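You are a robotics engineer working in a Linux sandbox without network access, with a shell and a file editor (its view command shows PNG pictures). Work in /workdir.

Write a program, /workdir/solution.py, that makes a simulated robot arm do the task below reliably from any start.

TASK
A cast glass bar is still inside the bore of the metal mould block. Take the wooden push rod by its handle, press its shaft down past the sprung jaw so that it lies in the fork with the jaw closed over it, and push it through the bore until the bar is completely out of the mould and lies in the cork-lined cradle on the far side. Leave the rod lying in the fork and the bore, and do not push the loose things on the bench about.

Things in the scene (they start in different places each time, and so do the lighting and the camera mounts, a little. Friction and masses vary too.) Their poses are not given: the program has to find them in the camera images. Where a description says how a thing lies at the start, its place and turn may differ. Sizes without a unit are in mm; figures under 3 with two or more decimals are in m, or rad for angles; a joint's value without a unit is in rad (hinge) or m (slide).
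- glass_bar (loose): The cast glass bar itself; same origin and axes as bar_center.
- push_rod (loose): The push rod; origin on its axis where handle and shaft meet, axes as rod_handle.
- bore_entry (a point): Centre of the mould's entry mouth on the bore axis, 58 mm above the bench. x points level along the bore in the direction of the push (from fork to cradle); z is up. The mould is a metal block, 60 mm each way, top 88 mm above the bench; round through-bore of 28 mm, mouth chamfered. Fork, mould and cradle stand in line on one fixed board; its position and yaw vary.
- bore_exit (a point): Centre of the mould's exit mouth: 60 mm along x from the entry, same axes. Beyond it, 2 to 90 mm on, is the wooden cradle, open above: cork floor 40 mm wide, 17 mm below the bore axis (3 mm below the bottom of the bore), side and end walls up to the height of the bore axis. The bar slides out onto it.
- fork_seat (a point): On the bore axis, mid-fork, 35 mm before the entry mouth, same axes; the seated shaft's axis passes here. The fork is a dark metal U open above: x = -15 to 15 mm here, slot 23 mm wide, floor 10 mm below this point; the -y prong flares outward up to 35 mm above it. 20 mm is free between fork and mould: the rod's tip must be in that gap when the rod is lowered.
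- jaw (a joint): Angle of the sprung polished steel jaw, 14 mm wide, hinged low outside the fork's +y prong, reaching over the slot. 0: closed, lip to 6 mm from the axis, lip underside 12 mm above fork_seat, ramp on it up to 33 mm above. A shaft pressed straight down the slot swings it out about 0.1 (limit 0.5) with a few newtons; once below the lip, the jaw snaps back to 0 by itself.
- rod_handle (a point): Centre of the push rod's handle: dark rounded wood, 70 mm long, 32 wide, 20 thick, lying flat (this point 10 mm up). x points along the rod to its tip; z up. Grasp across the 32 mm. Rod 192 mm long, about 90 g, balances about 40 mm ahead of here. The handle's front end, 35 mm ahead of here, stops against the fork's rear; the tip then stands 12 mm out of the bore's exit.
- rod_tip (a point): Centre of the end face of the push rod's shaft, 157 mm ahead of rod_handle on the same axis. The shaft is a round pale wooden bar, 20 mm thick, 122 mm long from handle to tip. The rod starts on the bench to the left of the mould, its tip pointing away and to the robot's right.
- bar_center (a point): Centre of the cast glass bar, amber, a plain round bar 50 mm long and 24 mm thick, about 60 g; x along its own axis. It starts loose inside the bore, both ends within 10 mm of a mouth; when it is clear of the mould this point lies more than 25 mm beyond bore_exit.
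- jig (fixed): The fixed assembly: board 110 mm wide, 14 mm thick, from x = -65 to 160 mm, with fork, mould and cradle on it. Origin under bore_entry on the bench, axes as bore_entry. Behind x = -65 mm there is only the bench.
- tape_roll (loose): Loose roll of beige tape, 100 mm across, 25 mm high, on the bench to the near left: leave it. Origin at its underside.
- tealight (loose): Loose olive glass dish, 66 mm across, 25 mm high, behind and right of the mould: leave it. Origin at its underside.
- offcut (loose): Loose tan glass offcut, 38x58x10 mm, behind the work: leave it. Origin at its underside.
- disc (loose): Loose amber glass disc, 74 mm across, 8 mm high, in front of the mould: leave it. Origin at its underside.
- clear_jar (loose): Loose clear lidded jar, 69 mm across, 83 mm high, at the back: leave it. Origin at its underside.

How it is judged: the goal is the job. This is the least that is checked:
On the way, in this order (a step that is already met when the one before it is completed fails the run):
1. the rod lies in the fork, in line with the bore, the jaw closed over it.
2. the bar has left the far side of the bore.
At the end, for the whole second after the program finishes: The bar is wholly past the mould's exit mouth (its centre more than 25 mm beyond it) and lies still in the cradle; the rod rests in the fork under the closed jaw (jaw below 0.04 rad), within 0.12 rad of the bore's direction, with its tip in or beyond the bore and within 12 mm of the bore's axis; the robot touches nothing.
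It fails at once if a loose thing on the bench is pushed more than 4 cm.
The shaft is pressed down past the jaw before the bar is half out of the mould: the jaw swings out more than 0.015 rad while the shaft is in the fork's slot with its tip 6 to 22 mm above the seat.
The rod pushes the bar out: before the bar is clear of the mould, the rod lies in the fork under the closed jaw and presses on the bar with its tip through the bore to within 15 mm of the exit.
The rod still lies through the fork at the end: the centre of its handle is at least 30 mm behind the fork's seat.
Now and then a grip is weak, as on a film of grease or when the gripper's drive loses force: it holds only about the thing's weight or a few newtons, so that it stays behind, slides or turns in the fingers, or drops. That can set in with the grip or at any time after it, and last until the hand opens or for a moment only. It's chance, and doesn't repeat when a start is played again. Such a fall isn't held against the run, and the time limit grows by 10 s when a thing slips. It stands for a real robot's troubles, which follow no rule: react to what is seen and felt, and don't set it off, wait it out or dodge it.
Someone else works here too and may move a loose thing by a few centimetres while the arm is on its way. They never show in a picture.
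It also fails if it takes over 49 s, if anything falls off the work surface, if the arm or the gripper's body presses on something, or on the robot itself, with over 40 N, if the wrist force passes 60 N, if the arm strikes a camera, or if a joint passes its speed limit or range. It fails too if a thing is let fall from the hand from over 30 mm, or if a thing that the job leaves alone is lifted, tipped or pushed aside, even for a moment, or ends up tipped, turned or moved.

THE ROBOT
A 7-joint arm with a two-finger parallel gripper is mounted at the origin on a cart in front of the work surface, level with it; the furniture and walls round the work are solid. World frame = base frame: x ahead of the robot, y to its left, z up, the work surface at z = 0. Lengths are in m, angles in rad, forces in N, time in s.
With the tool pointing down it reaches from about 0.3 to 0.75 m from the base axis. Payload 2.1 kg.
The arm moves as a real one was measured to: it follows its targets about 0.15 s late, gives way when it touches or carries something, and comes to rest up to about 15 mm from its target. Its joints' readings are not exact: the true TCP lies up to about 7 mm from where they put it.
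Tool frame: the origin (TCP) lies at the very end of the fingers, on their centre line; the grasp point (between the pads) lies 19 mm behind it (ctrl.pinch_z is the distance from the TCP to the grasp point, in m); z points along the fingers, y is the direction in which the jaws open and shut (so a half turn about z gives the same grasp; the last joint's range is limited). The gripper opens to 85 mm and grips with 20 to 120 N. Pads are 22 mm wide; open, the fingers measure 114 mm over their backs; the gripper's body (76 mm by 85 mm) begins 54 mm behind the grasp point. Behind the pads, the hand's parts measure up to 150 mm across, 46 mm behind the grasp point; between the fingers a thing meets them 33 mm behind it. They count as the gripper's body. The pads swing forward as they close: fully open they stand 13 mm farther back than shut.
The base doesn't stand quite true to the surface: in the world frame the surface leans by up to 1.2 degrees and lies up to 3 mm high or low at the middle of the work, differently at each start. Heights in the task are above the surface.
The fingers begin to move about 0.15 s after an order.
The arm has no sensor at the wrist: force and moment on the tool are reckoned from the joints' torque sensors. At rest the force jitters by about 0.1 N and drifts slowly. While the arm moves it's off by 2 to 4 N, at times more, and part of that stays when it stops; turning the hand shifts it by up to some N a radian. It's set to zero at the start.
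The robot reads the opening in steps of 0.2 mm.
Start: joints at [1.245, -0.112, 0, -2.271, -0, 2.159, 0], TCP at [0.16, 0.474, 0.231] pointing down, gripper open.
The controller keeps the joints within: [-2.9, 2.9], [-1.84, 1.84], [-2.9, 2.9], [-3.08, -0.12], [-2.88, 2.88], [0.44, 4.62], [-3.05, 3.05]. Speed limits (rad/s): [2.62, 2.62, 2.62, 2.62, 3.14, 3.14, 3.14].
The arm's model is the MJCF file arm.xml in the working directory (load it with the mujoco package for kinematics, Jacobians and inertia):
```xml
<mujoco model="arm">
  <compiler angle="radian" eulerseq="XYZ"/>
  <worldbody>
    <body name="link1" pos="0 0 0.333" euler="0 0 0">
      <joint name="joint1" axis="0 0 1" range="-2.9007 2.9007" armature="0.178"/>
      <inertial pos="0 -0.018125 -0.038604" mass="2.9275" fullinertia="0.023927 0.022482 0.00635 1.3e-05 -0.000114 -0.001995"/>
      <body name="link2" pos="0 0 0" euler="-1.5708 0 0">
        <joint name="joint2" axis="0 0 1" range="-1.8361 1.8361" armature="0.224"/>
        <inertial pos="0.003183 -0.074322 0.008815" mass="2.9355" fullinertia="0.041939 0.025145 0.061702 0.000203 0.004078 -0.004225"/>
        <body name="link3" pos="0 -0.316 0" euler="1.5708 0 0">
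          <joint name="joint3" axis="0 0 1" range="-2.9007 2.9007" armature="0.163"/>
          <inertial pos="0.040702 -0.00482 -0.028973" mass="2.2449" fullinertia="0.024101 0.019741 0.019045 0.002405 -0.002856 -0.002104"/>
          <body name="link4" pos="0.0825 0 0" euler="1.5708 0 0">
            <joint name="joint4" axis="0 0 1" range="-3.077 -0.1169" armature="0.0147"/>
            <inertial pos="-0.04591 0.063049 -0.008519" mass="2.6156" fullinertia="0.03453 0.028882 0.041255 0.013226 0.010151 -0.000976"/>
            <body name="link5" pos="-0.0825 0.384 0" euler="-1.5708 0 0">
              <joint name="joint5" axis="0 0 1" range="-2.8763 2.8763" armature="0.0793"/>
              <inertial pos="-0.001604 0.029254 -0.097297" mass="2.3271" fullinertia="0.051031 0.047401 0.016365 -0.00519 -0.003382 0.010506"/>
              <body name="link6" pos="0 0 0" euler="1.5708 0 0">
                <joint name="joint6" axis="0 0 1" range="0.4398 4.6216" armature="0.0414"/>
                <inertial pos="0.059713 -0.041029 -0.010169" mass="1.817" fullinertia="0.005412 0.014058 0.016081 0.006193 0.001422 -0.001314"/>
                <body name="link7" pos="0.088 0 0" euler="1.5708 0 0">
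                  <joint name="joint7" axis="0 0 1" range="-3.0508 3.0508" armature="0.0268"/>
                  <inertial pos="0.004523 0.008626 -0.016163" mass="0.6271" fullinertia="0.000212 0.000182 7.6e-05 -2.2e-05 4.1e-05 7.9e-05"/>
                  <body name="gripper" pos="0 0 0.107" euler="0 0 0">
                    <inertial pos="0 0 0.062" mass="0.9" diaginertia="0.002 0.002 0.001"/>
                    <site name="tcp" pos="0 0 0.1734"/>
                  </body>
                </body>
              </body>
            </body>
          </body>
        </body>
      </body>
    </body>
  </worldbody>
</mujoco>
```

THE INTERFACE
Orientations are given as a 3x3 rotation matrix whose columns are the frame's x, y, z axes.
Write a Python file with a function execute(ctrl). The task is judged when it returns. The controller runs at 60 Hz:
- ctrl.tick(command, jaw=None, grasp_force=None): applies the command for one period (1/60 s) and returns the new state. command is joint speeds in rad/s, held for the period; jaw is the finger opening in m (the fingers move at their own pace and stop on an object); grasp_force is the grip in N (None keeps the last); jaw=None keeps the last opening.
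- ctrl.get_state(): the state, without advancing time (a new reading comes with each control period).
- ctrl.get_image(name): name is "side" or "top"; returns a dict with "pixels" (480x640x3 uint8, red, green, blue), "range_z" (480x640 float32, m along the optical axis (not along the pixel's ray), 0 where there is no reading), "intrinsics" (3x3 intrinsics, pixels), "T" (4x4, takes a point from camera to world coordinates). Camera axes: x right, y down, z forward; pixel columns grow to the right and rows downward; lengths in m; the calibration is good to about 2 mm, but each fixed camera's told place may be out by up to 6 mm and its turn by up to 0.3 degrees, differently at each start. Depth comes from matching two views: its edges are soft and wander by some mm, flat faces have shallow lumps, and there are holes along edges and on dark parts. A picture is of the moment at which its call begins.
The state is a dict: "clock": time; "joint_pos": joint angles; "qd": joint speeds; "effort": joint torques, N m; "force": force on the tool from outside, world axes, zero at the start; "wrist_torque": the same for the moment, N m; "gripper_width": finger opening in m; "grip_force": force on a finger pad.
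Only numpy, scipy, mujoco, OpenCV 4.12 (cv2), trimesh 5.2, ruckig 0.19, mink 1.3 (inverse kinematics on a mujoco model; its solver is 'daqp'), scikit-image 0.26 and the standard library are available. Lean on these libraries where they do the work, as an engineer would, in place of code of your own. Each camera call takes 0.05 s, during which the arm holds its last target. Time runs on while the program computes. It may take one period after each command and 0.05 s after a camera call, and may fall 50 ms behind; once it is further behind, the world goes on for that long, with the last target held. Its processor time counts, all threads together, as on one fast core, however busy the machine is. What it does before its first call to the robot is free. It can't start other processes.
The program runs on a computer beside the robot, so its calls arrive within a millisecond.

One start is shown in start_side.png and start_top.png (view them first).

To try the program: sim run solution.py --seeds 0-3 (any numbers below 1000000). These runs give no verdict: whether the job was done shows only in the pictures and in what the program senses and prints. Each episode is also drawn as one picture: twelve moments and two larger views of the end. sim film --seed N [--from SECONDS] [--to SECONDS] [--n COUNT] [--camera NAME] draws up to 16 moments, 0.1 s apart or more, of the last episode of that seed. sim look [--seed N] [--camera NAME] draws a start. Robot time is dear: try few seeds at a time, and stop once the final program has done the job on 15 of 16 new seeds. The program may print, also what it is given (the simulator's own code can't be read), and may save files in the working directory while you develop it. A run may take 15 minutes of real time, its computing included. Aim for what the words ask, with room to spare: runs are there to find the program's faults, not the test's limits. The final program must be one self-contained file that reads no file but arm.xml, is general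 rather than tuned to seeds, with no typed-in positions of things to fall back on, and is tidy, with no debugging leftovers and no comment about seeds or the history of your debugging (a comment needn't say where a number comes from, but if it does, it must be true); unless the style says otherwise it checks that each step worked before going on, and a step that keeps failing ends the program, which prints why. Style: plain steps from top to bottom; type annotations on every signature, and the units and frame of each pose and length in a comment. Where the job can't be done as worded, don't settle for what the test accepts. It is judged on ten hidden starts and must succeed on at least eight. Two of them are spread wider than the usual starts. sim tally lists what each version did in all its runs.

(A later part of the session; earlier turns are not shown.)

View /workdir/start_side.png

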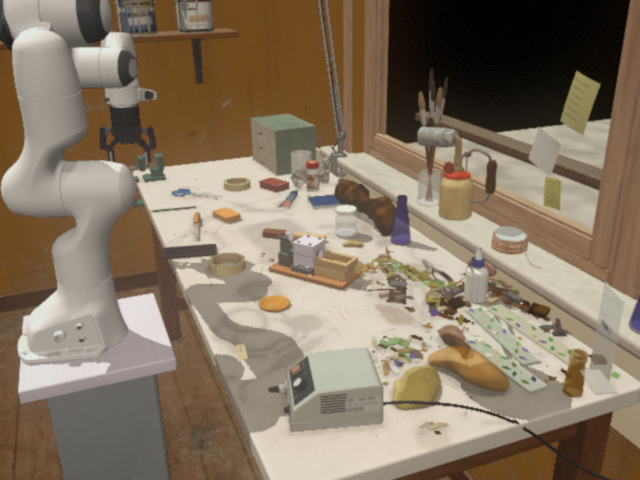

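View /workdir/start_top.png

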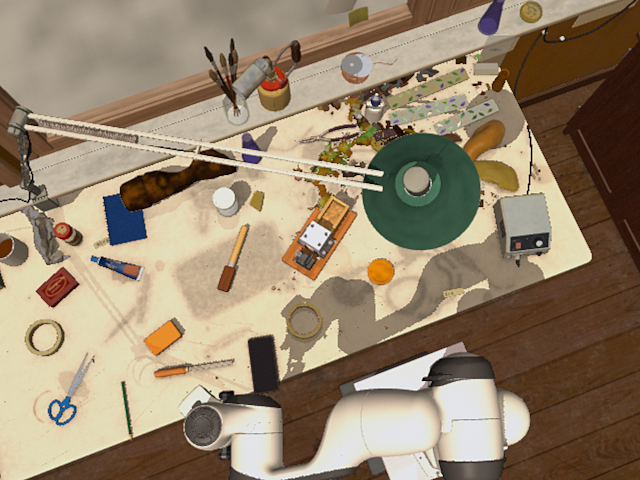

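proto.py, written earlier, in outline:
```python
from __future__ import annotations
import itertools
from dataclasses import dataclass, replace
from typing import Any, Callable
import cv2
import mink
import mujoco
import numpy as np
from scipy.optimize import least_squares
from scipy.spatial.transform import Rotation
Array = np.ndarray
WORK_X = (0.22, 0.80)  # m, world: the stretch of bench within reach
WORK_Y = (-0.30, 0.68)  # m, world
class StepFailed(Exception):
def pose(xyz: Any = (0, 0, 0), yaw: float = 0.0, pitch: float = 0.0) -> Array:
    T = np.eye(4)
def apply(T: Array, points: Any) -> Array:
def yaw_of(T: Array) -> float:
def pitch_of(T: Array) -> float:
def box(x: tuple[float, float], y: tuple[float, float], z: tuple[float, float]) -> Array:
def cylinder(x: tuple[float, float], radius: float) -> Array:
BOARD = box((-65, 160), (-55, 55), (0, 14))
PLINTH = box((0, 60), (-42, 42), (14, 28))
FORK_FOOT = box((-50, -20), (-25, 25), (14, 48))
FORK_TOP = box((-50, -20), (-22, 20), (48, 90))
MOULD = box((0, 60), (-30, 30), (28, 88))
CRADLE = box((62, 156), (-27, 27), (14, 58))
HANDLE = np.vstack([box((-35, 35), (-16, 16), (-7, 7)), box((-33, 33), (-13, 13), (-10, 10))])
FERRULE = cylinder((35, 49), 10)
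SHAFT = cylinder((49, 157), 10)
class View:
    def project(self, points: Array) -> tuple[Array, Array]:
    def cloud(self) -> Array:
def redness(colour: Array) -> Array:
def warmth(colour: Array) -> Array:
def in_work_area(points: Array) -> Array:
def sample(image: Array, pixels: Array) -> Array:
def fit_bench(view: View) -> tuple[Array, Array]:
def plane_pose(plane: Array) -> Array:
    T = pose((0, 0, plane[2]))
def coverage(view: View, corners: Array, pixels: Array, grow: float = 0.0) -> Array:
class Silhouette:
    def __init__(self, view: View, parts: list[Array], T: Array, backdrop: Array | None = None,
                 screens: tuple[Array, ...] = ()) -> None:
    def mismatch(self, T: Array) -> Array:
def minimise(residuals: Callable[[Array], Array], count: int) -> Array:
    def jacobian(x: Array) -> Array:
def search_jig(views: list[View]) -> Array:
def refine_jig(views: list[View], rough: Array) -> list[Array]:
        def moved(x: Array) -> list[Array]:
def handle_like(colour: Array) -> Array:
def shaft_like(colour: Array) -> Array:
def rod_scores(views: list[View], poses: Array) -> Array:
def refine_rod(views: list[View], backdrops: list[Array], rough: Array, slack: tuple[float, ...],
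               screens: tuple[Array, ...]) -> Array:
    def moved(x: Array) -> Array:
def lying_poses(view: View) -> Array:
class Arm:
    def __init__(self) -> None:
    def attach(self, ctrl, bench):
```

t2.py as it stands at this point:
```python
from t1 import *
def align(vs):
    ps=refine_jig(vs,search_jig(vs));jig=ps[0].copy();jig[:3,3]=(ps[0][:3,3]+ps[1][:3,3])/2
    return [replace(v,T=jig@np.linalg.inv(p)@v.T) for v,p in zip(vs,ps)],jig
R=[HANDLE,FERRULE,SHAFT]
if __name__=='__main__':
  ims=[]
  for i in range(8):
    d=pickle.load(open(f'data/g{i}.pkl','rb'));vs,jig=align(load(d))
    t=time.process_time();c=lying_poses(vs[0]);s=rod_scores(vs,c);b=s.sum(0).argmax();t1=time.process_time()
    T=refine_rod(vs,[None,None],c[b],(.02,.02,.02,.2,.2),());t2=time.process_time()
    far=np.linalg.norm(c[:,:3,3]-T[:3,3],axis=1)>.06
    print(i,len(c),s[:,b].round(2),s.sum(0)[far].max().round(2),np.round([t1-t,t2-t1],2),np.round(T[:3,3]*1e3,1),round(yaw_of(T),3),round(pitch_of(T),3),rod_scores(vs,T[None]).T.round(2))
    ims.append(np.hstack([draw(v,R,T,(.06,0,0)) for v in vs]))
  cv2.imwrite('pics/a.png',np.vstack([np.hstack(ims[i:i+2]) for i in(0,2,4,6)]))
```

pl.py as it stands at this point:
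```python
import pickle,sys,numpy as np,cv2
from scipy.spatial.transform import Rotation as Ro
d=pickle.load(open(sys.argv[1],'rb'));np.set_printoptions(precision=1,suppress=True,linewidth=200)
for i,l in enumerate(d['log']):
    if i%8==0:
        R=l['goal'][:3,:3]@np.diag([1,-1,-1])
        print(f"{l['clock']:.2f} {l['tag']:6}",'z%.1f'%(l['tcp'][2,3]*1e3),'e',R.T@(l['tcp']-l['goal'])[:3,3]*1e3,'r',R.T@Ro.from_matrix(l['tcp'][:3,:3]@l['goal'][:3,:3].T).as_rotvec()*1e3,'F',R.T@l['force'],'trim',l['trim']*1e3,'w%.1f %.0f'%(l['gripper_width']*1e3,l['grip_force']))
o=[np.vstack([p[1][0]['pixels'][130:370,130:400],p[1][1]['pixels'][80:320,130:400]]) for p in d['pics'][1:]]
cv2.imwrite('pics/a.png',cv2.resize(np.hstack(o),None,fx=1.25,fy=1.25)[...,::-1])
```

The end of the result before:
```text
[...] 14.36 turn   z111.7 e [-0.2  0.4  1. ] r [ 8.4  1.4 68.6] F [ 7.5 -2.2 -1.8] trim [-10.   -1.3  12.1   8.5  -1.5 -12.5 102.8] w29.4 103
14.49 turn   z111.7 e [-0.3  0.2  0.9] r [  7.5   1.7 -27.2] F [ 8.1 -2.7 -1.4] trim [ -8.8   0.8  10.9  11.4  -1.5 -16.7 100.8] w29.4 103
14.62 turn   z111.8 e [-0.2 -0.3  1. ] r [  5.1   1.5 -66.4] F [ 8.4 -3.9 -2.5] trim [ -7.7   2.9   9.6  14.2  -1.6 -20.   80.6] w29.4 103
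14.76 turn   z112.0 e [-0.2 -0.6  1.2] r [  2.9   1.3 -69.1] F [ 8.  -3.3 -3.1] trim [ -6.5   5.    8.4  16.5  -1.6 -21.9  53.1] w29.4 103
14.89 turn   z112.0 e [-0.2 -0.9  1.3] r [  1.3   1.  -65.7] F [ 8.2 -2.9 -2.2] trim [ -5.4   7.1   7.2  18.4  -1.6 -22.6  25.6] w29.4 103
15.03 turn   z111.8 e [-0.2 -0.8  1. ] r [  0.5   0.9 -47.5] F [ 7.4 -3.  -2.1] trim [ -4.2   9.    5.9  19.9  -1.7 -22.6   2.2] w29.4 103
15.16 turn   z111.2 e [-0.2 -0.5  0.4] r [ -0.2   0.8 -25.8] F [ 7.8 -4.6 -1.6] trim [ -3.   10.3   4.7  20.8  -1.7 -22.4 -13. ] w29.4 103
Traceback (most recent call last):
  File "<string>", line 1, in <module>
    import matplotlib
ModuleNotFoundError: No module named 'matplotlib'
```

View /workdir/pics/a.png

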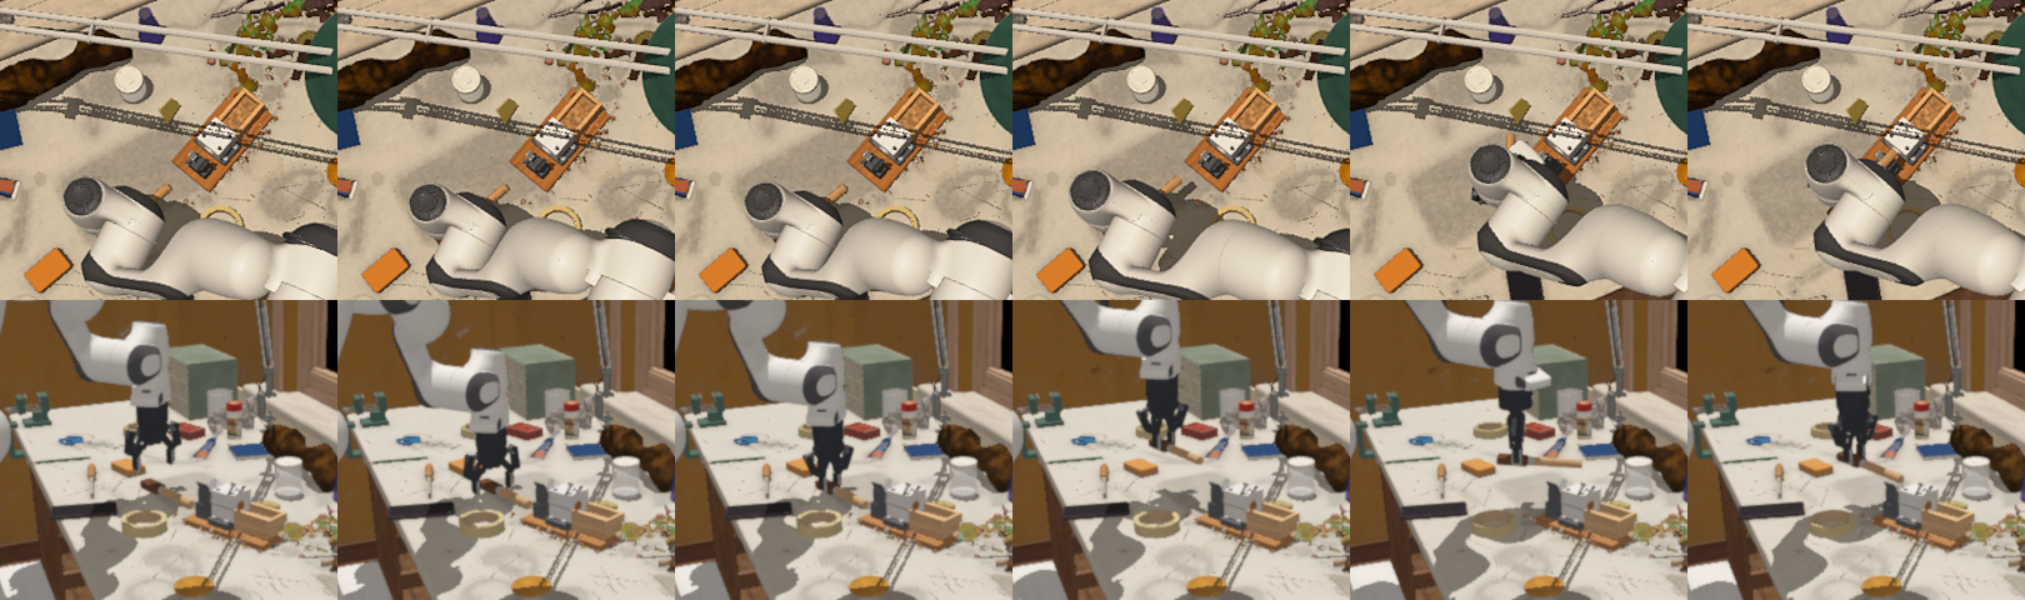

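```bash
cd /workdir; cat > idn.py <<'E'
import pickle,numpy as np,mujoco
from scipy.signal import savgol_filter as sg
np.set_printoptions(precision=3,suppress=True,linewidth=200)
L=pickle.load(open('p1.pkl','rb'))['log']
t=np.array([l['clock'] for l in L]);tt=np.arange(t[0],t[-1],1/60)
I=lambda a:np.array([np.interp(tt,t,c) for c in np.array(a).T]).T
q=I([l['joint_pos'] for l in L]);qd=I([l['qd'] for l in L]);tg=np.array([l['plan']+l['trim'] for l in L])[np.searchsorted(t,tt+1e-6)-1]
m=mujoco.MjModel.from_xml_path('arm.xml');d=mujoco.MjData(m)
qdd=sg(qd,7,2,deriv=1,delta=1/60,axis=0)
Js=[];Ms=[]
for x in q:
    d.qpos[:]=x;mujoco.mj_forward(m,d);a=np.zeros((3,7));b=a.copy();mujoco.mj_jacBody(m,d,a,b,m.body('gripper').id);Js.append(np.vstack([a,b]))
    Ms.append(np.array([(lambda r:(mujoco.mj_mulM(m,d,r,e),r)[1])(np.zeros(7)) for e in np.eye(7)]))
Js=np.array(Js);Ms=np.array(Ms)
Kq=np.diag([40,30,50,25,35,25,10]);Dq=np.diag([4,6,5,5,3,2,1])
for kx in(400,750):
  K=Kq+np.einsum('nij,i,nik->njk',Js,np.array([kx]*3+[15]*3),Js);D=Dq+np.einsum('nij,i,nik->njk',Js,np.array([37]*3+[2]*3),Js)
  mv=lambda A,x:np.einsum('nij,nj->ni',A,x)
  for dl in(0,1,2,3):
    e=np.roll(tg,dl,0)-q;y=mv(K,e)-mv(Ms,qdd);Dv=mv(D,qd);out=[]
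    for j in range(7):
        k=(abs(qd[:,j])>.015)&(np.arange(len(q))>5);A=np.c_[Dv[:,j],np.sign(qd[:,j]),np.ones(len(q))][k];c=np.linalg.lstsq(A,y[k,j],rcond=None)[0];out.append([*c,(A@c-y[k,j]).std(),k.sum()])
    print(kx,dl);print(np.array(out).T)
print([ (round(l['clock'],2),round(l['grip_force']),round(l['gripper_width']*1e3,1)) for l in L if 11.7<l['clock']<12])
print(np.array([l['joint_pos'] for l in L])[::100])
E
python idn.py
```

```text
400 0
[[  1.336   1.013   1.262   1.02    2.214   0.349   1.489]
 [  0.261   1.364   0.534   0.551  -0.086   1.103   0.411]
 [ -0.261  -0.827   0.48    0.321   0.855   0.395  -0.022]
 [  0.566   0.549   0.38    0.348   0.063   0.231   0.454]
 [224.    353.    100.    244.     31.    300.    355.   ]]
400 1
[[  1.195   0.906   1.102   0.934   2.191   0.197   1.361]
 [  0.229   1.332   0.487   0.548  -0.095   1.093   0.395]
 [ -0.229  -0.832   0.546   0.335   0.845   0.39   -0.022]
 [  0.54    0.585   0.346   0.313   0.059   0.222   0.338]
 [224.    353.    100.    244.     31.    300.    355.   ]]
400 2
[[  1.052   0.794   0.944   0.844   1.951   0.042   1.23 ]
 [  0.199   1.309   0.435   0.55   -0.074   1.082   0.382]
 [ -0.199  -0.838   0.615   0.349   0.845   0.384  -0.022]
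 [  0.584   0.661   0.331   0.289   0.05    0.216   0.247]
 [224.    353.    100.    244.     31.    300.    355.   ]]
400 3
[[  0.907   0.68    0.773   0.754   1.816  -0.114   1.097]
 [  0.17    1.288   0.408   0.548  -0.069   1.071   0.372]
 [ -0.17   -0.84    0.662   0.366   0.838   0.38   -0.02 ]
 [  0.661   0.751   0.322   0.277   0.046   0.212   0.197]
 [224.    353.    100.    244.     31.    300.    355.   ]]
750 0
[[  1.734   1.649   1.765   1.493   2.251   1.484   1.489]
 [  0.649   1.989   1.187   0.52   -0.09    0.797   0.411]
 [ -0.649  -1.328  -0.234   0.49    0.853   0.492  -0.022]
 [  1.059   1.085   0.56    0.371   0.063   0.083   0.454]
 [224.    353.    100.    244.     31.    300.    355.   ]]
750 1
[[  1.54    1.476   1.533   1.367   2.228   1.242   1.361]
 [  0.563   1.94    1.068   0.537  -0.098   0.818   0.395]
 [ -0.563  -1.33   -0.081   0.528   0.842   0.48   -0.022]
 [  0.825   0.836   0.509   0.313   0.06    0.067   0.338]
 [224.    353.    100.    244.     31.    300.    355.   ]]
750 2
[[  1.342   1.294   1.306   1.235   1.978   1.004   1.23 ]
 [  0.482   1.907   0.944   0.562  -0.076   0.84    0.382]
 [ -0.482  -1.333   0.077   0.569   0.843   0.469  -0.022]
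 [  0.669   0.651   0.487   0.27    0.051   0.061   0.247]
 [224.    353.    100.    244.     31.    300.    355.   ]]
750 3
[[  1.143   1.108   1.058   1.105   1.838   0.767   1.097]
 [  0.4     1.876   0.856   0.579  -0.071   0.861   0.372]
 [ -0.4    -1.331   0.203   0.612   0.837   0.459  -0.02 ]
 [  0.598   0.541   0.47    0.244   0.047   0.066   0.197]
 [224.    353.    100.    244.     31.    300.    355.   ]]
[(11.71, 100, 29.7), (11.72, 100, 29.7), (11.74, 100, 29.7), (11.76, 100, 29.7), (11.78, 80, 30.2), (11.79, 40, 31.1), (11.81, 21, 31.6), (11.82, 15, 31.7), (11.84, 9, 31.9), (11.86, 51, 30.5), (11.88, 104, 29.4), (11.89, 103, 29.4), (11.91, 103, 29.4), (11.93, 103, 29.4), (11.94, 103, 29.4), (11.96, 103, 29.4), (11.97, 103, 29.4), (11.99, 103, 29.4)]
[[ 1.245 -0.112 -0.    -2.272 -0.     2.159  0.   ]
 [ 0.787  0.443 -0.019 -1.966  0.     2.398  1.724]
 [ 0.74   0.535  0.001 -1.862  0.016  2.398  1.992]
 [ 0.74   0.646  0.003 -1.856  0.017  2.511  1.992]
 [ 0.74   0.615  0.003 -1.857  0.017  2.486  1.992]
 [ 0.74   0.422  0.003 -1.861  0.017  2.285  1.992]
 [ 0.669  0.348 -0.007 -1.99   0.017  2.337  1.443]
 [ 0.594  0.258  0.002 -2.126  0.017  2.397  0.976]]
```

```bash
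cd /workdir; cat > fake.py <<'E'
import numpy as np,mujoco,pickle
class Fake:
    def __init__(s,fs=1.,dl=3,q0=None):
        s.m=mujoco.MjModel.from_xml_path('arm.xml');s.m.opt.gravity[:]=0;s.m.opt.timestep=1/600
        s.m.dof_frictionloss[:]=fs*np.array([.55,1.5,.9,.6,.7,.85,.38]);s.m.dof_solimp[:,:2]=.999;s.m.dof_solref[:,0]=.004
        s.d=mujoco.MjData(s.m);s.d.qpos[:]=[1.245,-.112,0,-2.271,0,2.159,0];s.tg=s.d.qpos.copy();s.h=[s.tg.copy()]*(dl+1);mujoco.mj_forward(s.m,s.d)
    def get_state(s):return dict(clock=s.d.time,joint_pos=s.d.qpos.copy(),qd=s.d.qvel.copy(),force=np.zeros(3),gripper_width=.08,grip_force=0)
    def tick(s,v,j=None,g=None):
        s.tg=s.tg+v/60;s.h=s.h[1:]+[s.tg];a=np.zeros((3,7));b=a.copy();mujoco.mj_jacBody(s.m,s.d,a,b,8)
        K=np.diag([40,30,50,25,35,25,10])+750*a.T@a+15*b.T@b;D=np.diag([4,6,5,5,3,2,1])+37*a.T@a+2*b.T@b
        for _ in range(10):
            s.d.qfrc_applied[:]=K@(s.h[0]-s.d.qpos)-1.1*D@s.d.qvel;mujoco.mj_step(s.m,s.d)
        return s.get_state()
if __name__=='__main__':
    np.set_printoptions(precision=1,suppress=True,linewidth=200)
    L=pickle.load(open('p1.pkl','rb'))['log']
    for dl in(1,2,3):
      f=Fake(dl=dl);E=[];t=L[0]['clock']-1/60
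      for l in L:
        while l['clock']-t>1.5/60: f.tick(np.zeros(7));t+=1/60
        E.append(f.tick((l['plan']+l['trim']-f.tg)*60)['joint_pos']-l['joint_pos']);t+=1/60
      print(dl,np.std(E,0)*1e3)
    from proto import *
    class A(Arm):
        def step(self,goal,gain=0):
            self.goal=goal;self.task.set_target(mink.SE3.from_matrix(goal))
            v=mink.solve_ik(self.plan,[self.task,self.posture],DT,"daqp",1e-6,limits=self.limits);self.plan.integrate_inplace(v,DT)
            lead,P,Ki,ff,n,Dg=self.par
            self.history=(self.history+[self.plan.q])[-n-1:];err=self.history[0]-self.state['joint_pos']
            self.trim+=Ki*DT*np.clip(err,-.01,.01)
            des=self.plan.q+lead*v+P*err+self.trim+ff*np.array([.004,.008,.006,.006,.012,.015,.014])*np.tanh(v/.01)-Dg*(self.state['qd']-(self.history[1]-self.history[0])/DT)
            sp=np.clip((des-self.target)/DT,-2,2);self.target+=sp*DT;self.state=self.ctrl.tick(sp)
            self.gs=(self.gs+[goal])[-n-1:]
            self.log.append(np.linalg.norm(apply(self.tcp(),(.14,0,0))-apply(self.gs[0],(.14,0,0)))*1e3)
    for par in[(0,0,3,0,9,0),(.07,1,4,0,5,0),(.07,1.5,6,0,5,0),(.07,1,4,1,5,0),(.07,1,8,1,5,0),(.07,2,8,0,5,.06),(.07,2,8,1,5,.06),(.07,3,12,0,5,.12),(.07,3,12,.7,5,.12),(.07,2,12,0,5,.1)]:
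      for fs,dl in((1,2),(1.3,3)):
        a=A();a.attach(Fake(fs,dl),np.eye(4));a.par=par;a.gs=[];o=[]
        j=pose((.52,.1,0),-.8)
        for T,t in[(pose((.48,.44,.05),-.9),1.8),(pose((.48,.44,.0),-.9),1),(pose((.48,.44,.11),-.9),1),(j@pose((-.157,0,.11)),1.6),(j@pose((-.154,.003,.11)),.4),(j@pose((-.154,.003,.05)),1.8),(j@pose((-.07,.003,.05)),2)]:
            a.log=[];a.move(T@DOWN,t);m=max(a.log);a.hold(.5);o.append(f'{m:4.1f}/{a.log[-1]:3.1f}')
        print(par,fs,dl,*o)
E
python fake.py
```

```text
1 [ 8.8 11.2  3.7  9.4  1.7  6.6 30.7]
2 [ 7.   8.5  3.7  7.2  1.7  5.1 21.4]
3 [ 5.4  5.9  3.7  5.2  1.6  4.  12.2]
(0, 0, 3, 0, 9, 0) 1 2 12.7/1.4 11.9/2.0 14.6/2.9  9.9/2.6  3.8/1.0  2.6/0.3  6.8/1.8
(0, 0, 3, 0, 9, 0) 1.3 3  8.2/2.7 15.4/7.3 16.7/4.2 13.3/5.7  5.7/5.5  5.4/0.2  9.6/7.3
(0.07, 1, 4, 0, 5, 0) 1 2 11.3/1.8  6.2/0.4  9.7/0.9  8.7/1.1  2.7/0.8  1.8/0.3  3.5/0.5
(0.07, 1, 4, 0, 5, 0) 1.3 3  8.9/1.2  7.2/0.7 12.0/1.4  8.0/1.6  3.4/1.3  1.6/0.3  4.7/0.9
(0.07, 1.5, 6, 0, 5, 0) 1 2 11.2/1.2  4.7/0.4  7.9/0.7  7.8/1.1  2.3/1.0  2.0/0.2  3.7/0.6
(0.07, 1.5, 6, 0, 5, 0) 1.3 3 12.4/5.5 28.9/19.3 38.1/41.0 77.5/97.2 98.4/49.4 93.7/35.9 83.8/17.1
(0.07, 1, 4, 1, 5, 0) 1 2 11.5/2.1  4.1/0.9 12.4/1.5  7.5/1.7  2.0/0.6  2.6/0.6  3.2/0.9
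(0.07, 1, 4, 1, 5, 0) 1.3 3  9.3/1.4  6.1/1.0 12.8/2.1  7.9/1.9  3.2/1.3  2.8/0.7  4.3/0.9
(0.07, 1, 8, 1, 5, 0) 1 2 10.6/0.9  4.1/0.1 11.4/0.5  7.9/0.4  2.2/1.3  2.9/0.5  3.0/0.4
(0.07, 1, 8, 1, 5, 0) 1.3 3 10.0/2.1  6.2/2.1 12.2/0.9  7.8/0.9  2.7/1.1  5.6/0.6  4.1/0.6
(0.07, 2, 8, 0, 5, 0.06) 1 2 10.9/1.0  3.4/0.4  6.3/0.4  7.0/0.5  2.2/0.4  1.7/0.1  2.4/0.2
(0.07, 2, 8, 0, 5, 0.06) 1.3 3 10.4/0.7  5.5/0.5  7.6/0.6  7.2/1.0  2.6/0.4  2.0/0.1  3.4/0.8
(0.07, 2, 8, 1, 5, 0.06) 1 2 11.0/1.4  2.9/0.5  7.2/1.0  6.5/0.8  1.3/0.7  2.0/0.3  2.1/0.4
(0.07, 2, 8, 1, 5, 0.06) 1.3 3 10.3/1.2  4.0/0.6  6.4/0.6  7.3/0.6  2.6/0.3  2.6/0.4  3.7/0.8
(0.07, 3, 12, 0, 5, 0.12) 1 2 10.8/0.6  2.9/0.2  5.4/0.4  6.9/0.3  1.8/0.3  1.9/0.1  2.0/0.1
(0.07, 3, 12, 0, 5, 0.12) 1.3 3 30.9/97.6 156.2/118.6 137.1/121.3 140.9/91.4 107.0/100.0 127.9/78.8 147.1/132.5
(0.07, 3, 12, 0.7, 5, 0.12) 1 2 10.6/0.8  2.4/0.3  6.1/0.6  6.8/0.4  1.4/0.6  2.0/0.2  2.0/0.1
(0.07, 3, 12, 0.7, 5, 0.12) 1.3 3 21.1/112.2 185.5/111.8 153.6/156.3 163.9/56.5 215.2/132.7 221.9/143.8 193.0/68.7
(0.07, 2, 12, 0, 5, 0.1) 1 2 10.5/0.8  2.9/0.3  5.8/0.2  6.4/0.3  2.0/0.4  1.9/0.0  2.2/0.0
(0.07, 2, 12, 0, 5, 0.1) 1.3 3 10.5/0.9  4.4/0.7  6.3/0.1  7.9/0.5  2.6/0.9  2.9/0.1  3.0/0.5
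```

```bash
cd /workdir; cat > t3.py <<'E'
from t2 import *
np.set_printoptions(precision=1,suppress=True)
d=pickle.load(open('p1.pkl','rb'));ims=[]
mk=lambda p:[View(T,im['intrinsics'],im['range_z'],(im['pixels']+np.float32(4))/c) for im,T,c in zip(p[1],d['Ts'],d['cols'])]
rod=d['rod']@pose((0,0,.01));bd=[]
for v in mk(d['pics'][0]):
    m=np.zeros((480,640),'u1');cv2.fillConvexPoly(m,cv2.convexHull(np.int32(v.project(apply(rod,np.vstack(R)))[0].round())),1)
    bd.append(np.where(cv2.dilate(m,np.ones((7,7)))[...,None]>0,1,v.colour))
DOWN=np.diag([1.,-1,-1,1])
hold=np.linalg.inv(d['pics'][3][2])@rod;hold[:3,:3]=DOWN[:3,:3];hold[1,3]=0
for p in d['pics'][3:]:
    vs=mk(p);T0=p[2]@hold
    for sl in[(.02,.005,.003,.002,.2),(.02,.05,.05,.2,.2)]:
        T=refine_rod(vs,bd,T0,sl,());D=np.linalg.inv(T0)@T
        print(p[0],D[:3,3]*1e3,(apply(D,(.157,0,0))-(.157,0,0))*1e3,round(yaw_of(D),3),round(pitch_of(D),3),rod_scores(vs,T[None]).T*100)
    ims.append(np.vstack([draw(v,R,T,(.06,0,0)) for v in vs]))
cv2.imwrite('pics/a.png',np.hstack(ims))
E
python t3.py; sed -i 's/for dl in(1,2,3)/for dl in(3,4,5)/; s/for par in\[.*/for par in[(.07,1,4,0,5,0),(.08,1,5,0,5,.05),(.08,1,6,0,5,.08),(.08,1.3,7,0,5,.08),(.08,.7,5,0,5,.06)]:/; s/((1,2),(1.3,3))/((1,3),(1,4),(1,5))/' fake.py; python fake.py
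```

View /workdir/pics/a.png

```text
close [ 0.5 -1.6 -1.4] [ 0.5 -1.6 -2.1] 0.0 0.004 [[58.  74.4]]
close [ 0.7 -2.4 -1.2] [ 0.7 -1.4 -2.1] 0.006 0.006 [[55.6 74.4]]
lift [-1.5 -1.6 -0.2] [-1.5 -1.5 -1.8] 0.0 0.01 [[58.  74.4]]
lift [-1.5 -1.8 -0.2] [-1.5 -1.5 -1.8] 0.002 0.01 [[58.  74.4]]
carry [-3.2 -2.2  0.1] [ -3.8  -2.2 -13.3] -0.0 0.086 [[50.8 85. ]]
carry [-3.3  0.1 -0.7] [ -3.8  -2.4 -13.2] -0.016 0.08 [[50.8 85. ]]
turn [-2.3 -3.2 -1. ] [ -2.7  -3.3 -12.5] -0.001 0.073 [[54.4 72. ]]
turn [-2.8 -0.6 -2. ] [ -3.2  -4.1 -12. ] -0.022 0.064 [[54.4 66. ]]
3 [ 5.4  5.9  3.7  5.2  1.6  4.  12.2]
4 [3.9 3.9 3.8 3.4 1.6 3.4 3.2]
5 [2.8 3.6 3.8 2.3 1.6 3.8 6.7]
(0.07, 1, 4, 0, 5, 0) 1 3  9.0/1.2  7.2/0.6  9.7/0.6  7.0/1.3  3.1/1.0  1.9/0.3  3.6/0.4
(0.07, 1, 4, 0, 5, 0) 1 4  8.2/2.5  9.6/0.3  9.8/0.7  6.7/0.7  2.9/1.2  2.1/0.3  4.6/1.2
(0.07, 1, 4, 0, 5, 0) 1 5  9.2/6.1 10.7/3.5 12.1/1.2  6.3/1.3  3.2/2.0  2.3/0.5  4.1/0.7
(0.08, 1, 5, 0, 5, 0.05) 1 3 10.4/1.3  6.1/0.7  8.4/0.9  7.9/1.1  2.7/0.4  1.8/0.2  3.3/0.3
(0.08, 1, 5, 0, 5, 0.05) 1 4  8.4/1.5  7.8/0.4  9.1/0.9  5.4/1.3  2.7/0.8  1.8/0.2  3.4/0.3
(0.08, 1, 5, 0, 5, 0.05) 1 5  8.4/1.9  9.5/0.3 10.5/1.0  5.6/1.5  2.8/1.3  2.5/0.3  3.9/0.5
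(0.08, 1, 6, 0, 5, 0.08) 1 3 10.5/1.3  5.7/0.7  7.9/0.9  7.3/0.9  2.3/0.6  2.2/0.2  3.1/0.2
(0.08, 1, 6, 0, 5, 0.08) 1 4  8.6/1.7  7.4/0.9  8.1/1.2  5.1/1.1  2.1/1.2  3.9/0.2  3.3/0.2
(0.08, 1, 6, 0, 5, 0.08) 1 5  8.9/2.0  9.3/1.3  7.7/1.6  5.7/1.5  1.6/1.8  5.2/0.2  3.4/0.3
(0.08, 1.3, 7, 0, 5, 0.08) 1 3 10.4/1.3  4.7/0.5  7.2/0.8  6.4/0.7  2.3/0.5  2.3/0.2  2.7/0.2
(0.08, 1.3, 7, 0, 5, 0.08) 1 4  9.0/1.8  6.1/1.0  6.9/0.5  5.8/1.1  1.9/1.4  3.6/0.1  3.2/0.3
(0.08, 1.3, 7, 0, 5, 0.08) 1 5 10.5/5.0  8.7/4.1  7.2/1.4  5.1/1.8  1.8/1.6  5.1/0.5  3.3/0.6
(0.08, 0.7, 5, 0, 5, 0.06) 1 3 10.6/1.3  7.4/1.0  8.9/1.2  8.2/1.1  2.6/0.5  2.0/0.2  3.7/0.3
(0.08, 0.7, 5, 0, 5, 0.06) 1 4  8.8/1.6  9.2/0.9  9.3/1.2  5.5/1.5  2.4/1.0  2.8/0.2  3.9/0.3
(0.08, 0.7, 5, 0, 5, 0.06) 1 5  8.7/1.9 11.0/0.8 10.7/2.7  6.7/1.9  1.9/1.7  4.6/0.4  4.0/0.3
```

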